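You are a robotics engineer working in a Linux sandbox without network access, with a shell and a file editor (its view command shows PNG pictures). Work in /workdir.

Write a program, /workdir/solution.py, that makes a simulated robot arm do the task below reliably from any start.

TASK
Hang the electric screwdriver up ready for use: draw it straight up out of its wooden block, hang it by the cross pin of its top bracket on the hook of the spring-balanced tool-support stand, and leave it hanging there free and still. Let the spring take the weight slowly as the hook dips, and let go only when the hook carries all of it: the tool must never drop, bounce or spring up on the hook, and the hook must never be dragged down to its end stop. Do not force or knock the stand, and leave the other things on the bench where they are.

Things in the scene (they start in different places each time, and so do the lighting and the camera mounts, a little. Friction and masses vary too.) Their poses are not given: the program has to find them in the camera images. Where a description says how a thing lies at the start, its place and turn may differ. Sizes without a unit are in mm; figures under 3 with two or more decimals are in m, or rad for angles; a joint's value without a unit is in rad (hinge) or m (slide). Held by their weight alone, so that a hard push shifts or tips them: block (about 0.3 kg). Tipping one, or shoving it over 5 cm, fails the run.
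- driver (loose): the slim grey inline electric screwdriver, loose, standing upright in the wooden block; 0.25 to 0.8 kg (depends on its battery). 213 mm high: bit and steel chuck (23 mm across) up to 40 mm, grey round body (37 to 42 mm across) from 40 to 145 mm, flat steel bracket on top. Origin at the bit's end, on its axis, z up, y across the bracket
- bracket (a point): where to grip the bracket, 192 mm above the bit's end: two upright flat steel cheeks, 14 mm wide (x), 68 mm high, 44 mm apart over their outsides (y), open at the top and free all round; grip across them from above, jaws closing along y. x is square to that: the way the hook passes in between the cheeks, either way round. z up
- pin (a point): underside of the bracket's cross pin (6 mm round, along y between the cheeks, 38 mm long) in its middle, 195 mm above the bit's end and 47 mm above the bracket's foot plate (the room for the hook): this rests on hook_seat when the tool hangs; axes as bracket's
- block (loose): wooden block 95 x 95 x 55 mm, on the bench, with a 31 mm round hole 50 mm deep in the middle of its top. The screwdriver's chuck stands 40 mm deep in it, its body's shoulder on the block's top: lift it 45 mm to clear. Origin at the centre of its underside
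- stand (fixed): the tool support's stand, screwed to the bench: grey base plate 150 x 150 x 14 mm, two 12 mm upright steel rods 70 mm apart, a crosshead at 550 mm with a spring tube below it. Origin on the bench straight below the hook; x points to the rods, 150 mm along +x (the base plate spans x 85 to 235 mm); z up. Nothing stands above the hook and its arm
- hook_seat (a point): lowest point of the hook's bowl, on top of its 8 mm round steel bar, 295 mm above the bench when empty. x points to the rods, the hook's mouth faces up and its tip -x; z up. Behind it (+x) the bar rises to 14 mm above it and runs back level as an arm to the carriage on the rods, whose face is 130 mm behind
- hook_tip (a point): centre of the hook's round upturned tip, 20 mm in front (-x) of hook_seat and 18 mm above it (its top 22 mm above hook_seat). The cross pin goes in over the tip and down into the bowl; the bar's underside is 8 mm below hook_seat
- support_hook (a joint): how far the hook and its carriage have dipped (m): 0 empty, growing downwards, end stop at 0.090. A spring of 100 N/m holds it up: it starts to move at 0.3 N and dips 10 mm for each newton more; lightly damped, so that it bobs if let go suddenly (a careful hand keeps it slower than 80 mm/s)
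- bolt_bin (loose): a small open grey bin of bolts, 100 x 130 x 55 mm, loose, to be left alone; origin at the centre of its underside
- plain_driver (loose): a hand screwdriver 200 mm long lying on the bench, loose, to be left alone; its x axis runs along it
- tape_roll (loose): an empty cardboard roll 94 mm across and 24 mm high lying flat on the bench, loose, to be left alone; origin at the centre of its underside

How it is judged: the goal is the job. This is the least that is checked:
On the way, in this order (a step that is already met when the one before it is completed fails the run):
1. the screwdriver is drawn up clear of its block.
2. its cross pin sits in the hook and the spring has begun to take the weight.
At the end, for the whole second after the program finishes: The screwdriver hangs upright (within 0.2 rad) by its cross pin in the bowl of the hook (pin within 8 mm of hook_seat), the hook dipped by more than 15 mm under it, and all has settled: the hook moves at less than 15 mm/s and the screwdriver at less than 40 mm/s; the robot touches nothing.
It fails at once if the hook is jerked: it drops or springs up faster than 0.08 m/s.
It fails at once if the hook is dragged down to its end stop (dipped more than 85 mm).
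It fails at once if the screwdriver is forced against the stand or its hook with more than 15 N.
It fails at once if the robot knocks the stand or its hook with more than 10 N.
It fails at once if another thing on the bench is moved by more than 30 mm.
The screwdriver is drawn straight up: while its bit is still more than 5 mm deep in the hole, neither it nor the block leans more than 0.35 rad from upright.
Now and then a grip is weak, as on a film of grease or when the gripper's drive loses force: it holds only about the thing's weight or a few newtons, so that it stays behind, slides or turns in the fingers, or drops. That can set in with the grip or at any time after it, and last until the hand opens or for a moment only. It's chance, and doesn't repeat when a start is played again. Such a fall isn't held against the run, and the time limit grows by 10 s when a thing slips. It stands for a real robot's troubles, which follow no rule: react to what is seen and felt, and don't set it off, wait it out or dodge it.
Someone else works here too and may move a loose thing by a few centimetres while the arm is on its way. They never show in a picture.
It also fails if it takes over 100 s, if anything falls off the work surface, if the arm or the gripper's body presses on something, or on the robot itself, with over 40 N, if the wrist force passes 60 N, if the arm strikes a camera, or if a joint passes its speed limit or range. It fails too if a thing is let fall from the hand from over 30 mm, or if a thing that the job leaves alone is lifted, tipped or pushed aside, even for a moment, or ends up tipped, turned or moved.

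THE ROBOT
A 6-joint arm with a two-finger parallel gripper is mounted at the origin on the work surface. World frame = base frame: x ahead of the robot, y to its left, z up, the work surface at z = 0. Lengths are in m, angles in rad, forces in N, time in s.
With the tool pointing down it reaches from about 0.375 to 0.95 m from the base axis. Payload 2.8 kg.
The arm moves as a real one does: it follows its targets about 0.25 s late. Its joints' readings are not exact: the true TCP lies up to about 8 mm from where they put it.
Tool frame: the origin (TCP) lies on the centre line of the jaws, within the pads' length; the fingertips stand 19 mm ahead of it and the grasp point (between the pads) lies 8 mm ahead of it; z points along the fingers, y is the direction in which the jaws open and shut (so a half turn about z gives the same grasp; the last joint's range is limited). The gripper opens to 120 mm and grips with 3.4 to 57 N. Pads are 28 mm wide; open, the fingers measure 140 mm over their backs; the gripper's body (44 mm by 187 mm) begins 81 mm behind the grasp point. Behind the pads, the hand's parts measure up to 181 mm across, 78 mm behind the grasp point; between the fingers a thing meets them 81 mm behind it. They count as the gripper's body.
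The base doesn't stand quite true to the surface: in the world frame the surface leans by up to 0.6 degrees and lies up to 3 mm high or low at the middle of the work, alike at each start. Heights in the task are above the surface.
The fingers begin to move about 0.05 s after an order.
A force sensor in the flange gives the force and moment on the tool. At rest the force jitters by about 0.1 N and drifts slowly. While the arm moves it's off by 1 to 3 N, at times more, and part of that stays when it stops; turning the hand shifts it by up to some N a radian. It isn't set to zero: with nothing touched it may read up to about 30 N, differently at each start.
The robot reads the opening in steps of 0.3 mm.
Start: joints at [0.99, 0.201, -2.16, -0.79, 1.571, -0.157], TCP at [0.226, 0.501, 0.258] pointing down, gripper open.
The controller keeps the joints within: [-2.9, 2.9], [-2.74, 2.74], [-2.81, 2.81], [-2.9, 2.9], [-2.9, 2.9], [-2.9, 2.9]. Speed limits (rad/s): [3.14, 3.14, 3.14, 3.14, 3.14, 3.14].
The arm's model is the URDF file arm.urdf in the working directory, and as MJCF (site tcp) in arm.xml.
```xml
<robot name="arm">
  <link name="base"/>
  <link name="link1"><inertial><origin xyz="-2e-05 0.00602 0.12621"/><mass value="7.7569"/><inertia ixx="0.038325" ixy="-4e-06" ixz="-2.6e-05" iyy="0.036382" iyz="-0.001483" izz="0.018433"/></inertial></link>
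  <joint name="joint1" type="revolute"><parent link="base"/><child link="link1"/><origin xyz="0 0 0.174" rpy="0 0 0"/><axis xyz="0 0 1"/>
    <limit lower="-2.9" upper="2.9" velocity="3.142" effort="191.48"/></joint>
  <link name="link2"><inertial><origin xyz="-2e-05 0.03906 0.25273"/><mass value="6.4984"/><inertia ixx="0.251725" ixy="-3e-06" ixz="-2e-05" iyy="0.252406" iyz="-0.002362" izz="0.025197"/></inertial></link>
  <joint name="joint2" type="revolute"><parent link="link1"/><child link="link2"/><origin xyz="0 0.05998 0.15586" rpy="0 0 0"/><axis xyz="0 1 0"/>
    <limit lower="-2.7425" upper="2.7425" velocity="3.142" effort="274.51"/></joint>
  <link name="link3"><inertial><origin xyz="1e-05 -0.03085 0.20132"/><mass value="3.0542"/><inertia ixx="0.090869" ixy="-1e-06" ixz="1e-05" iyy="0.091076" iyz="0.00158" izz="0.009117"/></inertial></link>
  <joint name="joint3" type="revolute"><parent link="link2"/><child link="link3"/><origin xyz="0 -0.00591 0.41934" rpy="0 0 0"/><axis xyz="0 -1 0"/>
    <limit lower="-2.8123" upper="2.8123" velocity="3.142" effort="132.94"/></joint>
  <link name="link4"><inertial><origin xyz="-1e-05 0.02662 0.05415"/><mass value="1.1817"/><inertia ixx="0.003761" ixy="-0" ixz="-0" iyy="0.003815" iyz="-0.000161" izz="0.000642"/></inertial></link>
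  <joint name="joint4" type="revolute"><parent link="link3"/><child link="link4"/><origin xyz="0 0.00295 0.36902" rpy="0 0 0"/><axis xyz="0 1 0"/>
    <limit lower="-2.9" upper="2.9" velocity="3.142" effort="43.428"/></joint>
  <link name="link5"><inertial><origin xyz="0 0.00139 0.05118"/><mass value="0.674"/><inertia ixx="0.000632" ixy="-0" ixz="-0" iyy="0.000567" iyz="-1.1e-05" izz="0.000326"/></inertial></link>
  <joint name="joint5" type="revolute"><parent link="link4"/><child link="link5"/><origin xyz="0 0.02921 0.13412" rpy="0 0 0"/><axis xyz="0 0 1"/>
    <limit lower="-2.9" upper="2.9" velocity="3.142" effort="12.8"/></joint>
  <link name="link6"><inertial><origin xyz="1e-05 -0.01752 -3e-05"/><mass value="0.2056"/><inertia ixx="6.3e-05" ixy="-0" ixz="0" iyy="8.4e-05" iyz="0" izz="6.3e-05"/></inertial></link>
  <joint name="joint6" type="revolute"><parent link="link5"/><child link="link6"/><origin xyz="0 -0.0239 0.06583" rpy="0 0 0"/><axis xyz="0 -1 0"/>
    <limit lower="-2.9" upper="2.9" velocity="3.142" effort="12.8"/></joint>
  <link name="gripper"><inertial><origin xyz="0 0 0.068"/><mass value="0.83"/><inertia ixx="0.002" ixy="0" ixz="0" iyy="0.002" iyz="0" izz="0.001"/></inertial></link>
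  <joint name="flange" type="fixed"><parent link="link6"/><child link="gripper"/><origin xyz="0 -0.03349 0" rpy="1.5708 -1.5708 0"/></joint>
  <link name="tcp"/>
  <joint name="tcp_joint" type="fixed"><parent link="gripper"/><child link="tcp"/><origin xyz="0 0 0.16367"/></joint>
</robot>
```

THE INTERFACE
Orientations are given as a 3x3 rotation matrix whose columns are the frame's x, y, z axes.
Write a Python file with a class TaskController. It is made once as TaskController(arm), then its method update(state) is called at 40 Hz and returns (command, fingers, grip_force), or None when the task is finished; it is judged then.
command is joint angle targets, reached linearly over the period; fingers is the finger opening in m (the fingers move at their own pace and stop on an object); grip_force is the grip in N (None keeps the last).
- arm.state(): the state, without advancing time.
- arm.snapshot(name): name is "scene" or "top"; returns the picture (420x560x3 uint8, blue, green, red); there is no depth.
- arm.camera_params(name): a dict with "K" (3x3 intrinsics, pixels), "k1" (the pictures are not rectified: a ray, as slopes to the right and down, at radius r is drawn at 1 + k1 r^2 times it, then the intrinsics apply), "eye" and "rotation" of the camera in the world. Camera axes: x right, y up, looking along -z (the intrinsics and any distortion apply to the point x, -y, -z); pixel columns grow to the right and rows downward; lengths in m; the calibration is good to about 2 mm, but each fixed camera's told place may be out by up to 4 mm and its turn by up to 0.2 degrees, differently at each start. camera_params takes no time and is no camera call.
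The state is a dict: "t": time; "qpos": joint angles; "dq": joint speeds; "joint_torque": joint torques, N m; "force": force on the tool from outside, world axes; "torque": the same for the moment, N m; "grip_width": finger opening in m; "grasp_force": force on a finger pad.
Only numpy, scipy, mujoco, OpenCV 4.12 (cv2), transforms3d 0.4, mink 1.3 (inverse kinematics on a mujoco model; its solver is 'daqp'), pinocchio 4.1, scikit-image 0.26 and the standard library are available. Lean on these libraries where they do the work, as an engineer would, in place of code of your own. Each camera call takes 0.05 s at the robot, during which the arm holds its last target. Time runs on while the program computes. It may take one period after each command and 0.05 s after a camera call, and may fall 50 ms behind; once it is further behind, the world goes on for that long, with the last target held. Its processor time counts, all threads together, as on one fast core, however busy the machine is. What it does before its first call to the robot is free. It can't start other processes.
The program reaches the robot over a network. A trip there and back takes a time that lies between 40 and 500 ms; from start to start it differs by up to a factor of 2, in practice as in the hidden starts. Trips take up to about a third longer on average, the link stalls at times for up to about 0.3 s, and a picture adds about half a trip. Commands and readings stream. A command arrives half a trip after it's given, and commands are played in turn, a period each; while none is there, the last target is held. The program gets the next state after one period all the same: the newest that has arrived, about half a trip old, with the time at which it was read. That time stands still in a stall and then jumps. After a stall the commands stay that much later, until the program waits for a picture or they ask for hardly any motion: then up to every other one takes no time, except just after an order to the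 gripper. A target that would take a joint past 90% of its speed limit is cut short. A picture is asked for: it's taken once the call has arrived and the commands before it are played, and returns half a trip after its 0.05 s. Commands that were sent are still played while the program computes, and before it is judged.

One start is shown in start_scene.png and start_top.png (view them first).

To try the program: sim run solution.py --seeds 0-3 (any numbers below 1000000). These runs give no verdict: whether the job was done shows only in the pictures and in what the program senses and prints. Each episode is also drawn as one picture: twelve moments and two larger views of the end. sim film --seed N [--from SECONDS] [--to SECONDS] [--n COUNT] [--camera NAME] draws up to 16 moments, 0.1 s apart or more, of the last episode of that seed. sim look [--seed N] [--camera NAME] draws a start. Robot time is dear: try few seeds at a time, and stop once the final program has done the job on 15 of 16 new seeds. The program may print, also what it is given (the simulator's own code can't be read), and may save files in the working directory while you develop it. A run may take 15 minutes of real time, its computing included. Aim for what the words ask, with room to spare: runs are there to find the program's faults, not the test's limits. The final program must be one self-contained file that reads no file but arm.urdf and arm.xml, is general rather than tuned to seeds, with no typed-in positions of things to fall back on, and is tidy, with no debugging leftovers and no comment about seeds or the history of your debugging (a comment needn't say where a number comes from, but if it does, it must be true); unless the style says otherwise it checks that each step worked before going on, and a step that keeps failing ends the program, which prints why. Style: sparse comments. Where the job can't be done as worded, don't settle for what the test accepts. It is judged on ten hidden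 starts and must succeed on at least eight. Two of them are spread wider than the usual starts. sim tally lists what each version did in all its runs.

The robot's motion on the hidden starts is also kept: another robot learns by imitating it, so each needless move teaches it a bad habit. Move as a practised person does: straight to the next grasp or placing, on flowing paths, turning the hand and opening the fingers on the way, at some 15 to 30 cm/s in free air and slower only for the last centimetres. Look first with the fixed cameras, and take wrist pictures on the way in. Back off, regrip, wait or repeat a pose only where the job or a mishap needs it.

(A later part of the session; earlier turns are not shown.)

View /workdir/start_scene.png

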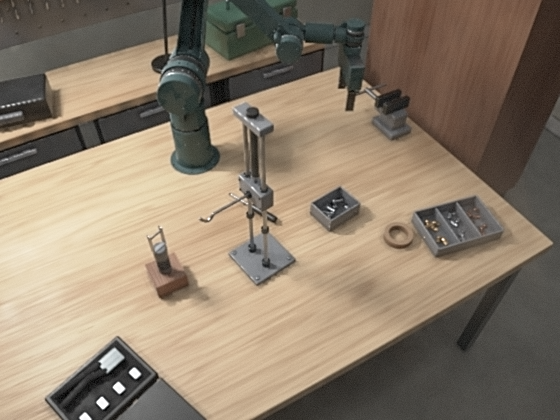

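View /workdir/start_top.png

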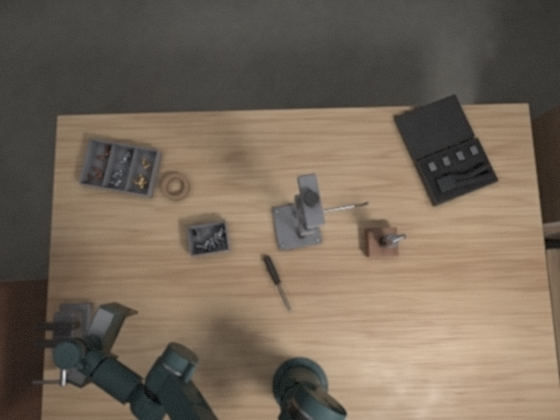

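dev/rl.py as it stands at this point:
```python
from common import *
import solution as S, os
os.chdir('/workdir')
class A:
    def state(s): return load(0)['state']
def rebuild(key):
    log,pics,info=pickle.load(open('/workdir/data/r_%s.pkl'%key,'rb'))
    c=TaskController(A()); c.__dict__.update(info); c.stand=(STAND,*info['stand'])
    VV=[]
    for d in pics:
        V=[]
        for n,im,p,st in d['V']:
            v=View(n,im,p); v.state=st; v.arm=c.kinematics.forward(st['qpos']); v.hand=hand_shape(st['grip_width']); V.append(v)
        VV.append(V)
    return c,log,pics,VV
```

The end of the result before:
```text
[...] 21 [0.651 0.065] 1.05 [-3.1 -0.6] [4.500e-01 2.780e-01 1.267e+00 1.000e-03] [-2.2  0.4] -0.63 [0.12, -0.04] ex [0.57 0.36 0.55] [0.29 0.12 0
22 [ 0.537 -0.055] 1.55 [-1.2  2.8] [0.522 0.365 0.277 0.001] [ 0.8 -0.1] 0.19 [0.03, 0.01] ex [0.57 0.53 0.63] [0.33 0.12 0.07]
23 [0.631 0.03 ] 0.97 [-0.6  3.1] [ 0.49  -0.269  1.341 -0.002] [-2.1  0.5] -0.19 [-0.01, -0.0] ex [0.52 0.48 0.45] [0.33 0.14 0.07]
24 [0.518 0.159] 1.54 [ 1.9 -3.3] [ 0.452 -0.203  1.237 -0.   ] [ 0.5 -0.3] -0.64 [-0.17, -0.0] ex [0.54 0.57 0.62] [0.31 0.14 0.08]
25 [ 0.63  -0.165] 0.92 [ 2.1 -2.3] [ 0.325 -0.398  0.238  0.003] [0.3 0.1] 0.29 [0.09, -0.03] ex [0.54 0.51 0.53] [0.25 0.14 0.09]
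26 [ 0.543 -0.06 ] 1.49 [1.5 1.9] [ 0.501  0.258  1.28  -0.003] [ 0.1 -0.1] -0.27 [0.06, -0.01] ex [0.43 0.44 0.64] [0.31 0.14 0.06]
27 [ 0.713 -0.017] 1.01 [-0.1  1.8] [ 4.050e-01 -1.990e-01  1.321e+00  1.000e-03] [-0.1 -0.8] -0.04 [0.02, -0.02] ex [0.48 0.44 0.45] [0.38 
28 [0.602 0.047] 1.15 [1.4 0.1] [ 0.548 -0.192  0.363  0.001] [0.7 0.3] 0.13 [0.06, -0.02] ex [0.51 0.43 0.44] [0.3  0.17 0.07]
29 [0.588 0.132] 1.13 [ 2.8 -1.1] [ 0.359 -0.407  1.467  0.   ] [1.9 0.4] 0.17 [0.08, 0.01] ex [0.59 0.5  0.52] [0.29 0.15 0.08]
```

```bash
cd /workdir; sim run dev/logged.py --seeds 17-24,26,27,29,30 > /tmp/o.txt; grep -v -e drawn -e printed -e ' ex ' /tmp/o.txt | cut -c1-170 | sed 's/peaks (forces.*limit)://'
```

```text
seed 17: ran (24.05 s, 1.1 s of it while the program computed)
   {'wrist_N': 9.01, 'joint_speed': 0.33}
    key d2f84
    3.98 hover [-0.0009  0.0027  0.0006] [ 0.5193  0.2675  0.1543 -0.0036] [0. 0. 0. 0.]
    12.24 held [ 0.0025  0.0057 -0.0001] [ 0.0008  0.0036 -0.0005]
    17.19 lowered [-0.0004 -0.     -0.0702] 0.3494 7.3765
    21.76 hang [ 0.493  70.5793 -2.7104]
    22.21 hang [ 0.3913 70.4231 -3.8034]
    The screwdriver hangs still; the hook has dipped 70 mm.
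seed 18: ran (23.37 s, 0.97 s of it while the program computed)
   {'wrist_N': 8.82, 'joint_speed': 0.32}
    key a598d
    3.79 hover [ 0.0019  0.0035 -0.0014] [ 0.5165  0.3303  0.221  -0.0027] [0. 0. 0. 0.]
    11.62 held [0.0017 0.0033 0.0013] [ 0.0021  0.0029 -0.0016]
    16.64 lowered [ 0.0013 -0.     -0.0703] 0.4195 7.3796
    21.12 hang [ 0.8955 72.486  -4.7788]
    21.56 hang [ 0.8808 72.4261 -5.0153]
    The screwdriver hangs still; the hook has dipped 72 mm.
seed 19: ran (23.96 s, 0.94 s of it while the program computed)
   {'wrist_N': 7.82, 'joint_speed': 0.43}
    key bbfc8
    3.56 hover [-0.0019  0.0036  0.0004] [ 0.4063  0.3678  2.9802 -0.0031] [0. 0. 0. 0.]
    11.82 held [0.0031 0.0082 0.0017] [-0.0011  0.0041 -0.0006]
    16.62 lowered [ 0.0004  0.     -0.0633] 0.4261 7.0407
    21.77 hang [-0.0953 63.8433 -8.0747]
    22.17 hang [-3.90000e-03  6.41036e+01 -7.32010e+00]
    The screwdriver hangs still; the hook has dipped 64 mm.
seed 20: ran (22.82 s, 0.91 s of it while the program computed)
   {'wrist_N': 7.47, 'joint_speed': 0.31}
    key c3777
    4.12 hover [ 0.0003 -0.0001 -0.0012] [ 0.5489  0.1755  0.6201 -0.0052] [0. 0. 0. 0.]
    11.77 held [0.0007 0.0053 0.0006] [ 0.0024 -0.0014  0.0005]
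    16.68 lowered [-0.0004 -0.     -0.0608] 0.2084 6.4814
    20.64 hang [ 3.63000e-02  5.78588e+01 -4.82330e+00]
    21.02 hang [ 0.0898 58.0352 -4.642 ]
    The screwdriver hangs still; the hook has dipped 58 mm.
seed 21: ran (21.23 s, 0.83 s of it while the program computed)
   {'wrist_N': 4.6, 'joint_speed': 0.44}
    key aa480
    3.66 hover [-0.0011  0.0057  0.0001] [4.4800e-01 2.7790e-01 2.5304e+00 1.6000e-03] [0. 0. 0. 0.]
    10.82 held [ 0.0014  0.0022 -0.0086] [ 0.0002  0.0041 -0.0004]
    14.32 lowered [-0.     -0.     -0.0334] 0.3074 3.977
    19.2 hang [ 0.38   34.9548 -1.5874]
    19.52 hang [ 0.2953 34.9545 -2.9854]
    The screwdriver hangs still; the hook has dipped 35 mm.
seed 22: ran (23.38 s, 0.89 s of it while the program computed)
   {'wrist_N': 7.4, 'joint_speed': 0.36}
    key 4b336
    3.73 hover [-0.0024  0.0029  0.0003] [0.5228 0.3645 0.1785 0.0019] [0. 0. 0. 0.]
    12.34 held [0.0003 0.0029 0.003 ] [-0.0015  0.0016 -0.0003]
    16.72 lowered [-0.0003 -0.     -0.0546] 0.3836 6.1819
    21.14 hang [ 0.682  57.2728 -4.3282]
    21.57 hang [ 0.8009 57.3297 -3.024 ]
    The screwdriver hangs still; the hook has dipped 57 mm.
seed 23: ran (23.44 s, 0.92 s of it while the program computed)
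   {'wrist_N': 9.0, 'joint_speed': 0.38}
    key b634e
    5.32 hover [-0.0008  0.0012 -0.0007] [ 4.8840e-01 -2.6830e-01  2.9584e+00 -1.9000e-03] [0. 0. 0. 0.]
    11.91 held [0.0044 0.0056 0.0031] [-0.0014  0.0002 -0.0013]
    17.19 lowered [-0.0008 -0.     -0.0713] 0.0407 7.806
    21.26 hang [-0.1391 71.0455 -1.1441]
    21.65 hang [-0.2147 71.2107 -1.6131]
    The screwdriver hangs still; the hook has dipped 71 mm.
seed 24: ran (20.37 s, 0.83 s of it while the program computed)
   {'wrist_N': 4.14, 'joint_speed': 0.48}
    key 077d4
    5.0 hover [-0.0002  0.0046  0.0008] [ 4.5220e-01 -2.0300e-01  2.4956e+00 -3.0000e-04] [0. 0. 0. 0.]
    10.73 held [-0.0002  0.0046 -0.0029] [-0.0018  0.0044 -0.0013]
    13.88 lowered [ 0.0002 -0.     -0.0222] 0.241 2.7881
    18.48 hang [ 0.7261 24.1229 -0.95  ]
    18.76 hang [ 0.7151 24.0909 -3.784 ]
    The screwdriver hangs still; the hook has dipped 24 mm.
seed 26: ran (24.78 s, 1.04 s of it while the program computed)
   {'wrist_N': 8.91, 'joint_speed': 0.27}
    key c20cc
    3.99 hover [-0.0032  0.0031 -0.0009] [ 5.0130e-01  2.5840e-01  2.8753e+00 -2.8000e-03] [0. 0. 0. 0.]
    12.26 held [0.0008 0.0039 0.0001] [-0.0025  0.0037 -0.0027]
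    18.51 lowered [ 0.0011 -0.     -0.079 ] 0.1431 7.8617
    22.54 hang [ 0.9139 72.1582 -1.7053]
    22.98 hang [ 0.8809 72.1593 -2.3571]
    The screwdriver hangs still; the hook has dipped 72 mm.
seed 27: ran (22.14 s, 0.99 s of it while the program computed)
   {'wrist_N': 7.62, 'joint_speed': 0.3}
    key a41fe
    5.04 hover [ 0.0039  0.0003 -0.0009] [ 0.4039 -0.199  -0.0443 -0.0009] [0. 0. 0. 0.]
    11.36 held [ 0.0015  0.0036 -0.0025] [ 0.0042  0.0002 -0.0021]
    15.99 lowered [-0.0009 -0.     -0.062 ] 0.3459 6.7425
    20.02 hang [ 0.772  61.049  -5.7603]
    20.4 hang [ 0.7277 61.2064 -6.3233]
    The screwdriver hangs still; the hook has dipped 61 mm.
seed 29: ran (23.5 s, 0.93 s of it while the program computed)
   {'wrist_N': 7.39, 'joint_speed': 0.24}
    key 2c1f8
    5.67 hover [0.0053 0.0012 0.0008] [ 3.610e-01 -4.062e-01  1.754e-01 -1.000e-04] [0. 0. 0. 0.]
    12.55 held [0.0008 0.0037 0.0096] [ 0.003   0.0007 -0.0002]
    17.08 lowered [ 0.0008 -0.     -0.0612] 0.2923 6.7624
    21.32 hang [ 1.4841 62.5362  4.6155]
    21.75 hang [ 1.4765 62.5308  4.4692]
    The screwdriver hangs still; the hook has dipped 63 mm.
seed 30: ran (21.29 s, 0.92 s of it while the program computed)
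   {'wrist_N': 5.56, 'joint_speed': 0.23}
    key 14d9c
    3.64 hover [-0.0013  0.0005 -0.0007] [ 4.312e-01  2.629e-01  2.846e+00 -7.000e-04] [0. 0. 0. 0.]
    10.85 held [0.0006 0.0042 0.0013] [-0.0004  0.0019 -0.0003]
    14.6 lowered [ 0.0004 -0.     -0.0409] 0.3398 4.8293
    19.33 hang [ 0.3623 42.1618  6.9005]
    19.65 hang [ 0.6123 42.2533  9.4967]
    The screwdriver hangs still; the hook has dipped 42 mm.
12 run
```

```bash
cd /workdir; python3 dev/plot.py data/r_c20cc.pkl 0 30; cp /tmp/a.png /tmp/b.png; cd dev; cat > t11.py <<'E'
from rl import *
import re
for f in sorted(glob.glob('/workdir/data/r_*.pkl')):
    key=f[-9:-4]; log,pics,info=pickle.load(open(f,'rb'))
    F=np.array([l[0]['force'][2] for l in log]); tag=[l[4] for l in log]; g=np.array([l[0]['grasp_force'] for l in log])
    idx=lambda s:[i for i,t in enumerate(tag) if s in t]
    if not idx('let_go.straig'): continue
    z0=F[idx('let_go.straig')[0]-20:idx('let_go.straig')[0]+8].mean(); c=idx('carry')[0]; th=idx('thread'); lg=idx('let_go')[0]
    print(key,'true zero - : unloaded %.2f'%(z0-info['unloaded']),'approach %.2f'%(z0-F[:c-20].mean()),'last1s %.2f'%(z0-F[c-25:c-3].mean()),'| at release %.2f'%(z0-F[lg+10:lg+30].mean()),'| W thread %.2f carry %.2f'%(z0-F[th].mean(),z0-F[idx('carry')[40:]].mean()))
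E
python3 t11.py
```

View /tmp/b.png

```text
077d4 true zero - : unloaded -0.18 approach -0.10 last1s -0.11 | at release -0.21 | W thread 2.61 carry 2.69
0c222 true zero - : unloaded -0.09 approach -0.10 last1s 0.12 | at release -0.70 | W thread 7.24 carry 7.53
14d9c true zero - : unloaded 0.21 approach 0.16 last1s 0.34 | at release 0.28 | W thread 5.07 carry 5.21
211a8 true zero - : unloaded -0.15 approach 0.06 last1s -0.05 | at release -0.21 | W thread 2.57 carry 2.60
2c1f8 true zero - : unloaded 0.30 approach 0.55 last1s 0.48 | at release 0.30 | W thread 7.03 carry 7.18
35d1f true zero - : unloaded -0.03 approach 0.02 last1s 0.06 | at release 0.19 | W thread 4.43 carry 4.56
42e2c true zero - : unloaded -0.02 approach 0.02 last1s 0.18 | at release 0.37 | W thread 5.14 carry 5.50
46207 true zero - : unloaded 0.26 approach 0.43 last1s 0.46 | at release 0.28 | W thread 5.46 carry 5.59
4b336 true zero - : unloaded -0.20 approach -0.03 last1s -0.11 | at release -0.18 | W thread 5.93 carry 5.95
63687 true zero - : unloaded -0.12 approach -0.15 last1s -0.03 | at release -0.31 | W thread 2.99 carry 3.24
64483 true zero - : unloaded 0.13 approach 0.17 last1s 0.42 | at release 0.45 | W thread 6.26 carry 6.43
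7fe87 true zero - : unloaded 0.42 approach 0.62 last1s 0.55 | at release 0.34 | W thread 8.08 carry 8.11
9673f true zero - : unloaded -0.08 approach 0.03 last1s -0.05 | at release 0.14 | W thread 6.27 carry 6.43
98fe2 true zero - : unloaded 0.10 approach 0.46 last1s 0.04 | at release 0.33 | W thread 3.02 carry 3.21
9cef6 true zero - : unloaded -0.22 approach 0.05 last1s -0.10 | at release -0.11 | W thread 5.63 carry 5.70
9e757 true zero - : unloaded 0.20 approach 0.15 last1s 0.35 | at release 0.13 | W thread 3.43 carry 3.68
9fded true zero - : unloaded -0.18 approach 0.01 last1s -0.20 | at release -0.03 | W thread 2.66 carry 3.01
a41fe true zero - : unloaded 0.12 approach 0.35 last1s 0.05 | at release 0.24 | W thread 6.80 carry 7.25
a598d true zero - : unloaded 0.23 approach -0.02 last1s 0.22 | at release 0.07 | W thread 7.63 carry 7.77
aa480 true zero - : unloaded 0.14 approach 0.35 last1s 0.33 | at release 0.23 | W thread 4.07 carry 4.36
b01bd true zero - : unloaded 0.02 approach 0.12 last1s 0.09 | at release -0.07 | W thread 4.27 carry 4.35
b634e true zero - : unloaded 0.03 approach 0.02 last1s 0.08 | at release -0.10 | W thread 7.72 carry 7.31
bbfc8 true zero - : unloaded 0.03 approach 0.24 last1s 0.39 | at release -0.04 | W thread 7.03 carry 7.01
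c02ee true zero - : unloaded -0.10 approach 0.11 last1s 0.07 | at release 0.02 | W thread 6.38 carry 6.57
c20cc true zero - : unloaded -0.25 approach -0.03 last1s -0.15 | at release -0.61 | W thread 7.55 carry 7.57
c3777 true zero - : unloaded -0.16 approach -0.12 last1s -0.19 | at release -0.06 | W thread 6.32 carry 6.40
d2f84 true zero - : unloaded -0.31 approach -0.20 last1s -0.29 | at release -0.11 | W thread 7.04 carry 7.22
e55ff true zero - : unloaded -0.17 approach -0.02 last1s -0.14 | at release -0.05 | W thread 5.06 carry 5.39
ebff3 true zero - : unloaded -0.15 approach -0.01 last1s -0.38 | at release 0.16 | W thread 6.33 carry 6.43
ec492 true zero - : unloaded -0.30 approach -0.15 last1s -0.18 | at release -0.39 | W thread 5.89 carry 6.00
```

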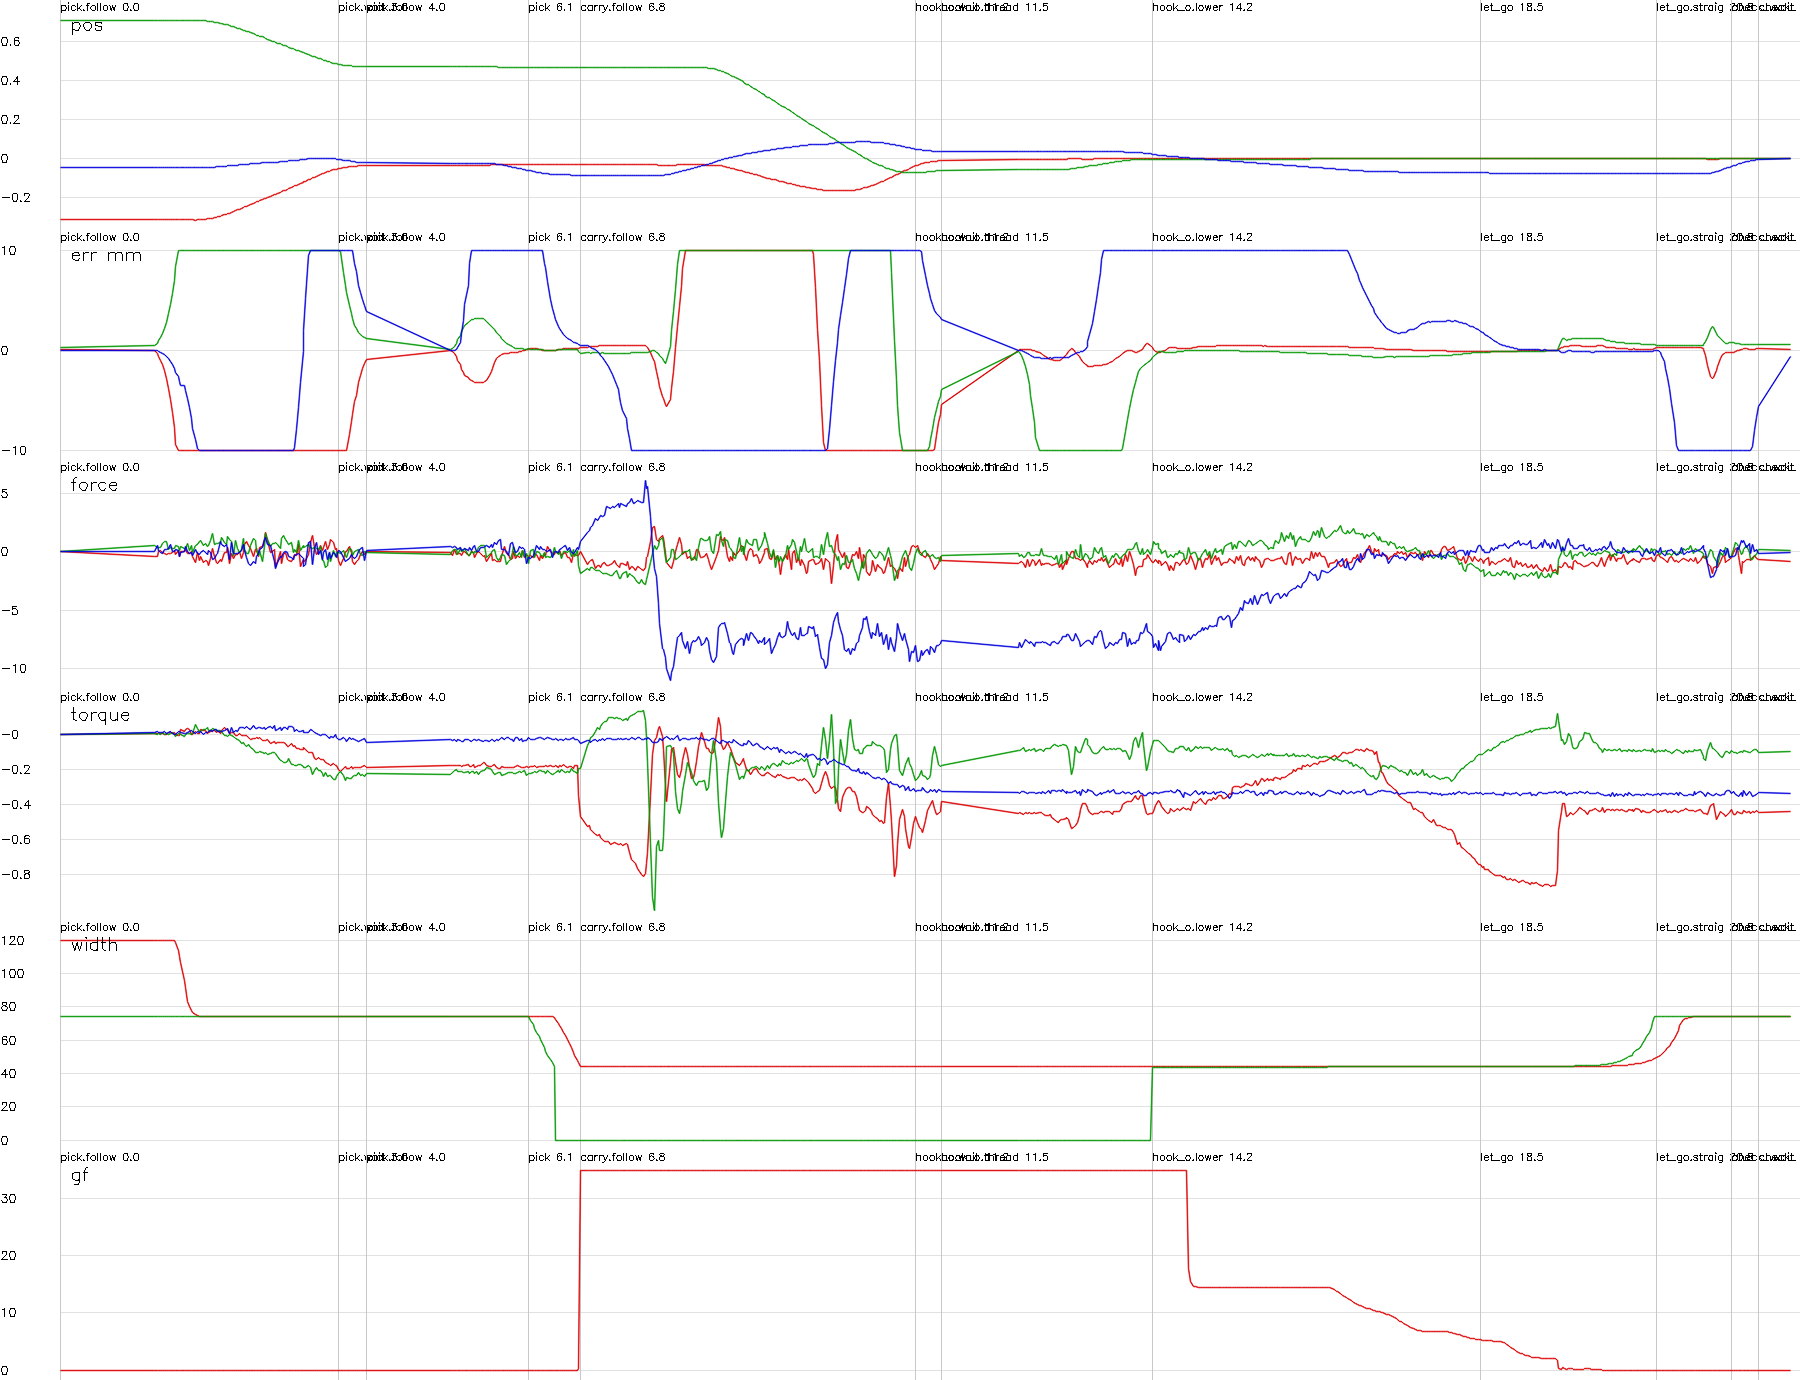

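```bash
cd /workdir/dev; cat > t11.py <<'E'
from rl import *
X=[]
for f in sorted(glob.glob('/workdir/data/r_*.pkl')):
    key=f[-9:-4]; log,pics,info=pickle.load(open(f,'rb'))
    F=np.array([l[0]['force'][2] for l in log]); tag=[l[4] for l in log]
    idx=lambda s:[i for i,t in enumerate(tag) if s in t]
    if not idx('let_go.straig'): continue
    e=idx('let_go.straig')[0]; z0=F[e-20:e+12].mean(); c=idx('carry')[0]; th=idx('thread')
    up=c+np.argmax(F[c:]<info['unloaded']-1.5)
    X.append([z0,info['unloaded'],F[:c-3].mean(),F[c-140:c-3].mean(),F[c-60:c-3].mean(),F[up+8:up+50].mean(),F[up+2:th[0]].mean(),F[th].mean()])
z,u,a,a140,a60,c1,c2,th=np.array(X).T
for n,e in dict(u=u,a=a,a140=a140,a60=a60,u_c1=u-c1+th,u_c2=u-c2+th,half=a140+.5*(th-c2),half1=a140+.5*(th-c1),halfu=a60+.5*(th-c2)).items(): print(n,(z-e).mean().round(3),(z-e).std().round(3))
E
python3 t11.py; cd ..; sim film --seed 26 --from 19.0 --to 20.5 --n 16
```

```text
u -0.019 0.192
a 0.097 0.213
a140 0.044 0.216
a60 -0.044 0.202
u_c1 0.011 1.492
u_c2 -0.127 0.414
half -0.01 0.259
half1 0.059 0.741
halfu -0.098 0.246
picture: /workdir/pics/part_0_26.png
```

View /workdir/pics/part_0_26.png

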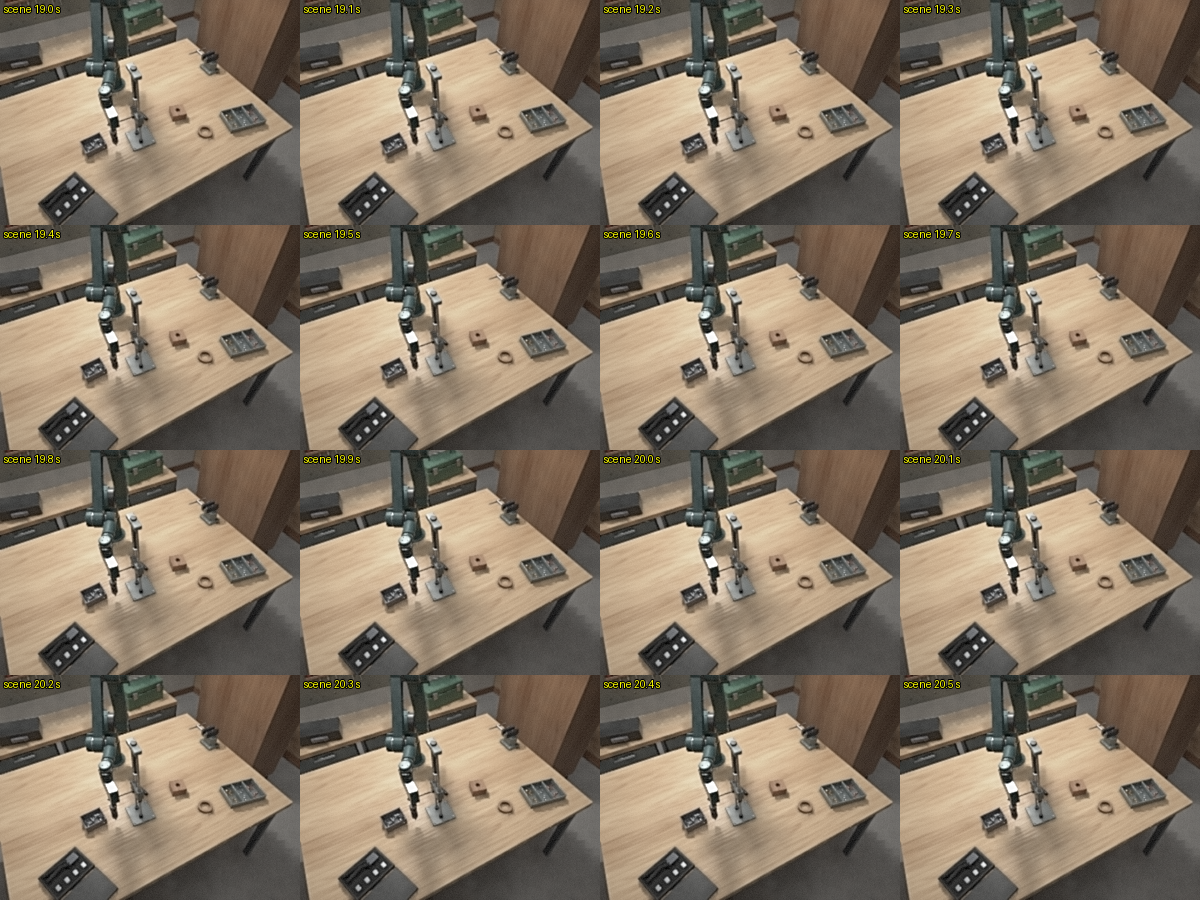

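```bash
cd /workdir/dev; cat > speed.py <<'E'
from rl import *
import subprocess
def track(seed,key):
    c,log,pics,VV=rebuild(key); v=VV[-1][-1]; R,p=c.stand[1:]
    t0=[l[0]['t'] for l in log if l[0]['t']>[m[0]['t'] for m in log if 'lower' in m[4]][0] and l[0]['grasp_force']<3.5][0]-.2
    Z=[]
    dip=c.seat[2]-c.hung[2]; P=p+R@[0,0,.305-dip]; k=300/560
    u=(v.project(P)+.5)*k-.5; dv=(v.project(P-[0,0,.001])-v.project(P))*k
    fr=[]
    for a in (t0,t0+1.6):
        f=subprocess.run(f'sim film --seed {seed} --from {a:.2f} --to {a+1.5:.2f} --n 16',shell=True,capture_output=True,text=True,cwd='/workdir').stdout.split()[-1]
        im=cv2.imread(f).astype(np.float32); fr+=[im[i//4*225:i//4*225+225,i%4*300:i%4*300+300] for i in range(16)]
    def patch(im,d): return cv2.getRectSubPix(cv2.GaussianBlur(im,(0,0),.8),(9,17),tuple((u+d*dv).tolist()))
    ref=patch(np.mean(fr[-4:],0).astype(np.float32),0); D=np.arange(-10,10,.1)
    Z=np.array([D[np.argmin([((patch(f,d)-ref)**2).sum() for d in D])] for f in fr])
    print(seed,'max speed mm/s',round(np.abs(np.diff(Z)).max()*10),Z.round(1).tolist())
for a in sys.argv[1:]: track(*a.split(':'))
E
python3 speed.py 26:c20cc 9:0c222 24:077d4 22:4b336 20:c3777
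```

```text
26 max speed mm/s 22 [5.0, 5.4, 5.5, 5.6, 5.5, 5.5, 5.4, 5.5, 5.5, 5.5, 4.6, 4.0, 3.6, 2.3, 0.1, -0.2, -0.2, 0.4, 2.0, 2.0, 0.5, -0.1, -0.0, 0.3, 1.2, 1.2, 0.6, 0.5, 0.2, -0.2, 0.2, 0.3]
9 max speed mm/s 6 [-0.1, -0.1, -0.0, 0.1, 0.1, 0.1, 0.1, 0.1, 0.1, 0.1, 0.1, 0.1, 0.1, 0.1, 0.7, 0.4, 0.4, 0.7, 0.6, 0.6, 0.6, 0.6, 0.4, 0.1, -0.0, -0.0, -0.0, 0.2, 0.2, -0.1, -0.1, -0.0]
24 max speed mm/s 13 [-0.9, -0.9, -0.9, -0.9, -0.9, -0.9, -0.9, -0.9, -0.9, -0.9, -0.9, -0.9, -0.9, -0.9, -1.2, 0.1, 1.1, 0.2, -0.2, -0.0, 0.1, 0.2, 0.1, 0.1, -0.0, 0.2, 0.1, 0.1, -0.0, -0.0, -0.0, -0.0]
22 max speed mm/s 5 [-1.5, -1.0, -0.9, -1.0, -0.9, -0.9, -0.8, -0.8, -0.8, -0.8, -0.8, -0.8, -0.8, -0.8, -0.8, -0.8, -0.8, -0.6, -0.6, -0.4, -0.2, 0.2, 0.5, 0.1, -0.0, -0.1, -0.0, -0.0, -0.0, -0.1, -0.0, 0.1]
20 max speed mm/s 10 [1.5, 1.6, 1.6, 1.7, 1.7, 1.8, 1.8, 1.8, 1.8, 1.8, 1.8, 1.7, 1.4, 1.3, 0.8, -0.2, -0.2, 0.5, 0.9, 0.9, 0.4, 0.2, -0.1, 0.3, 0.6, 0.5, 0.2, 0.1, 0.1, 0.2, -0.1, -0.0]
```

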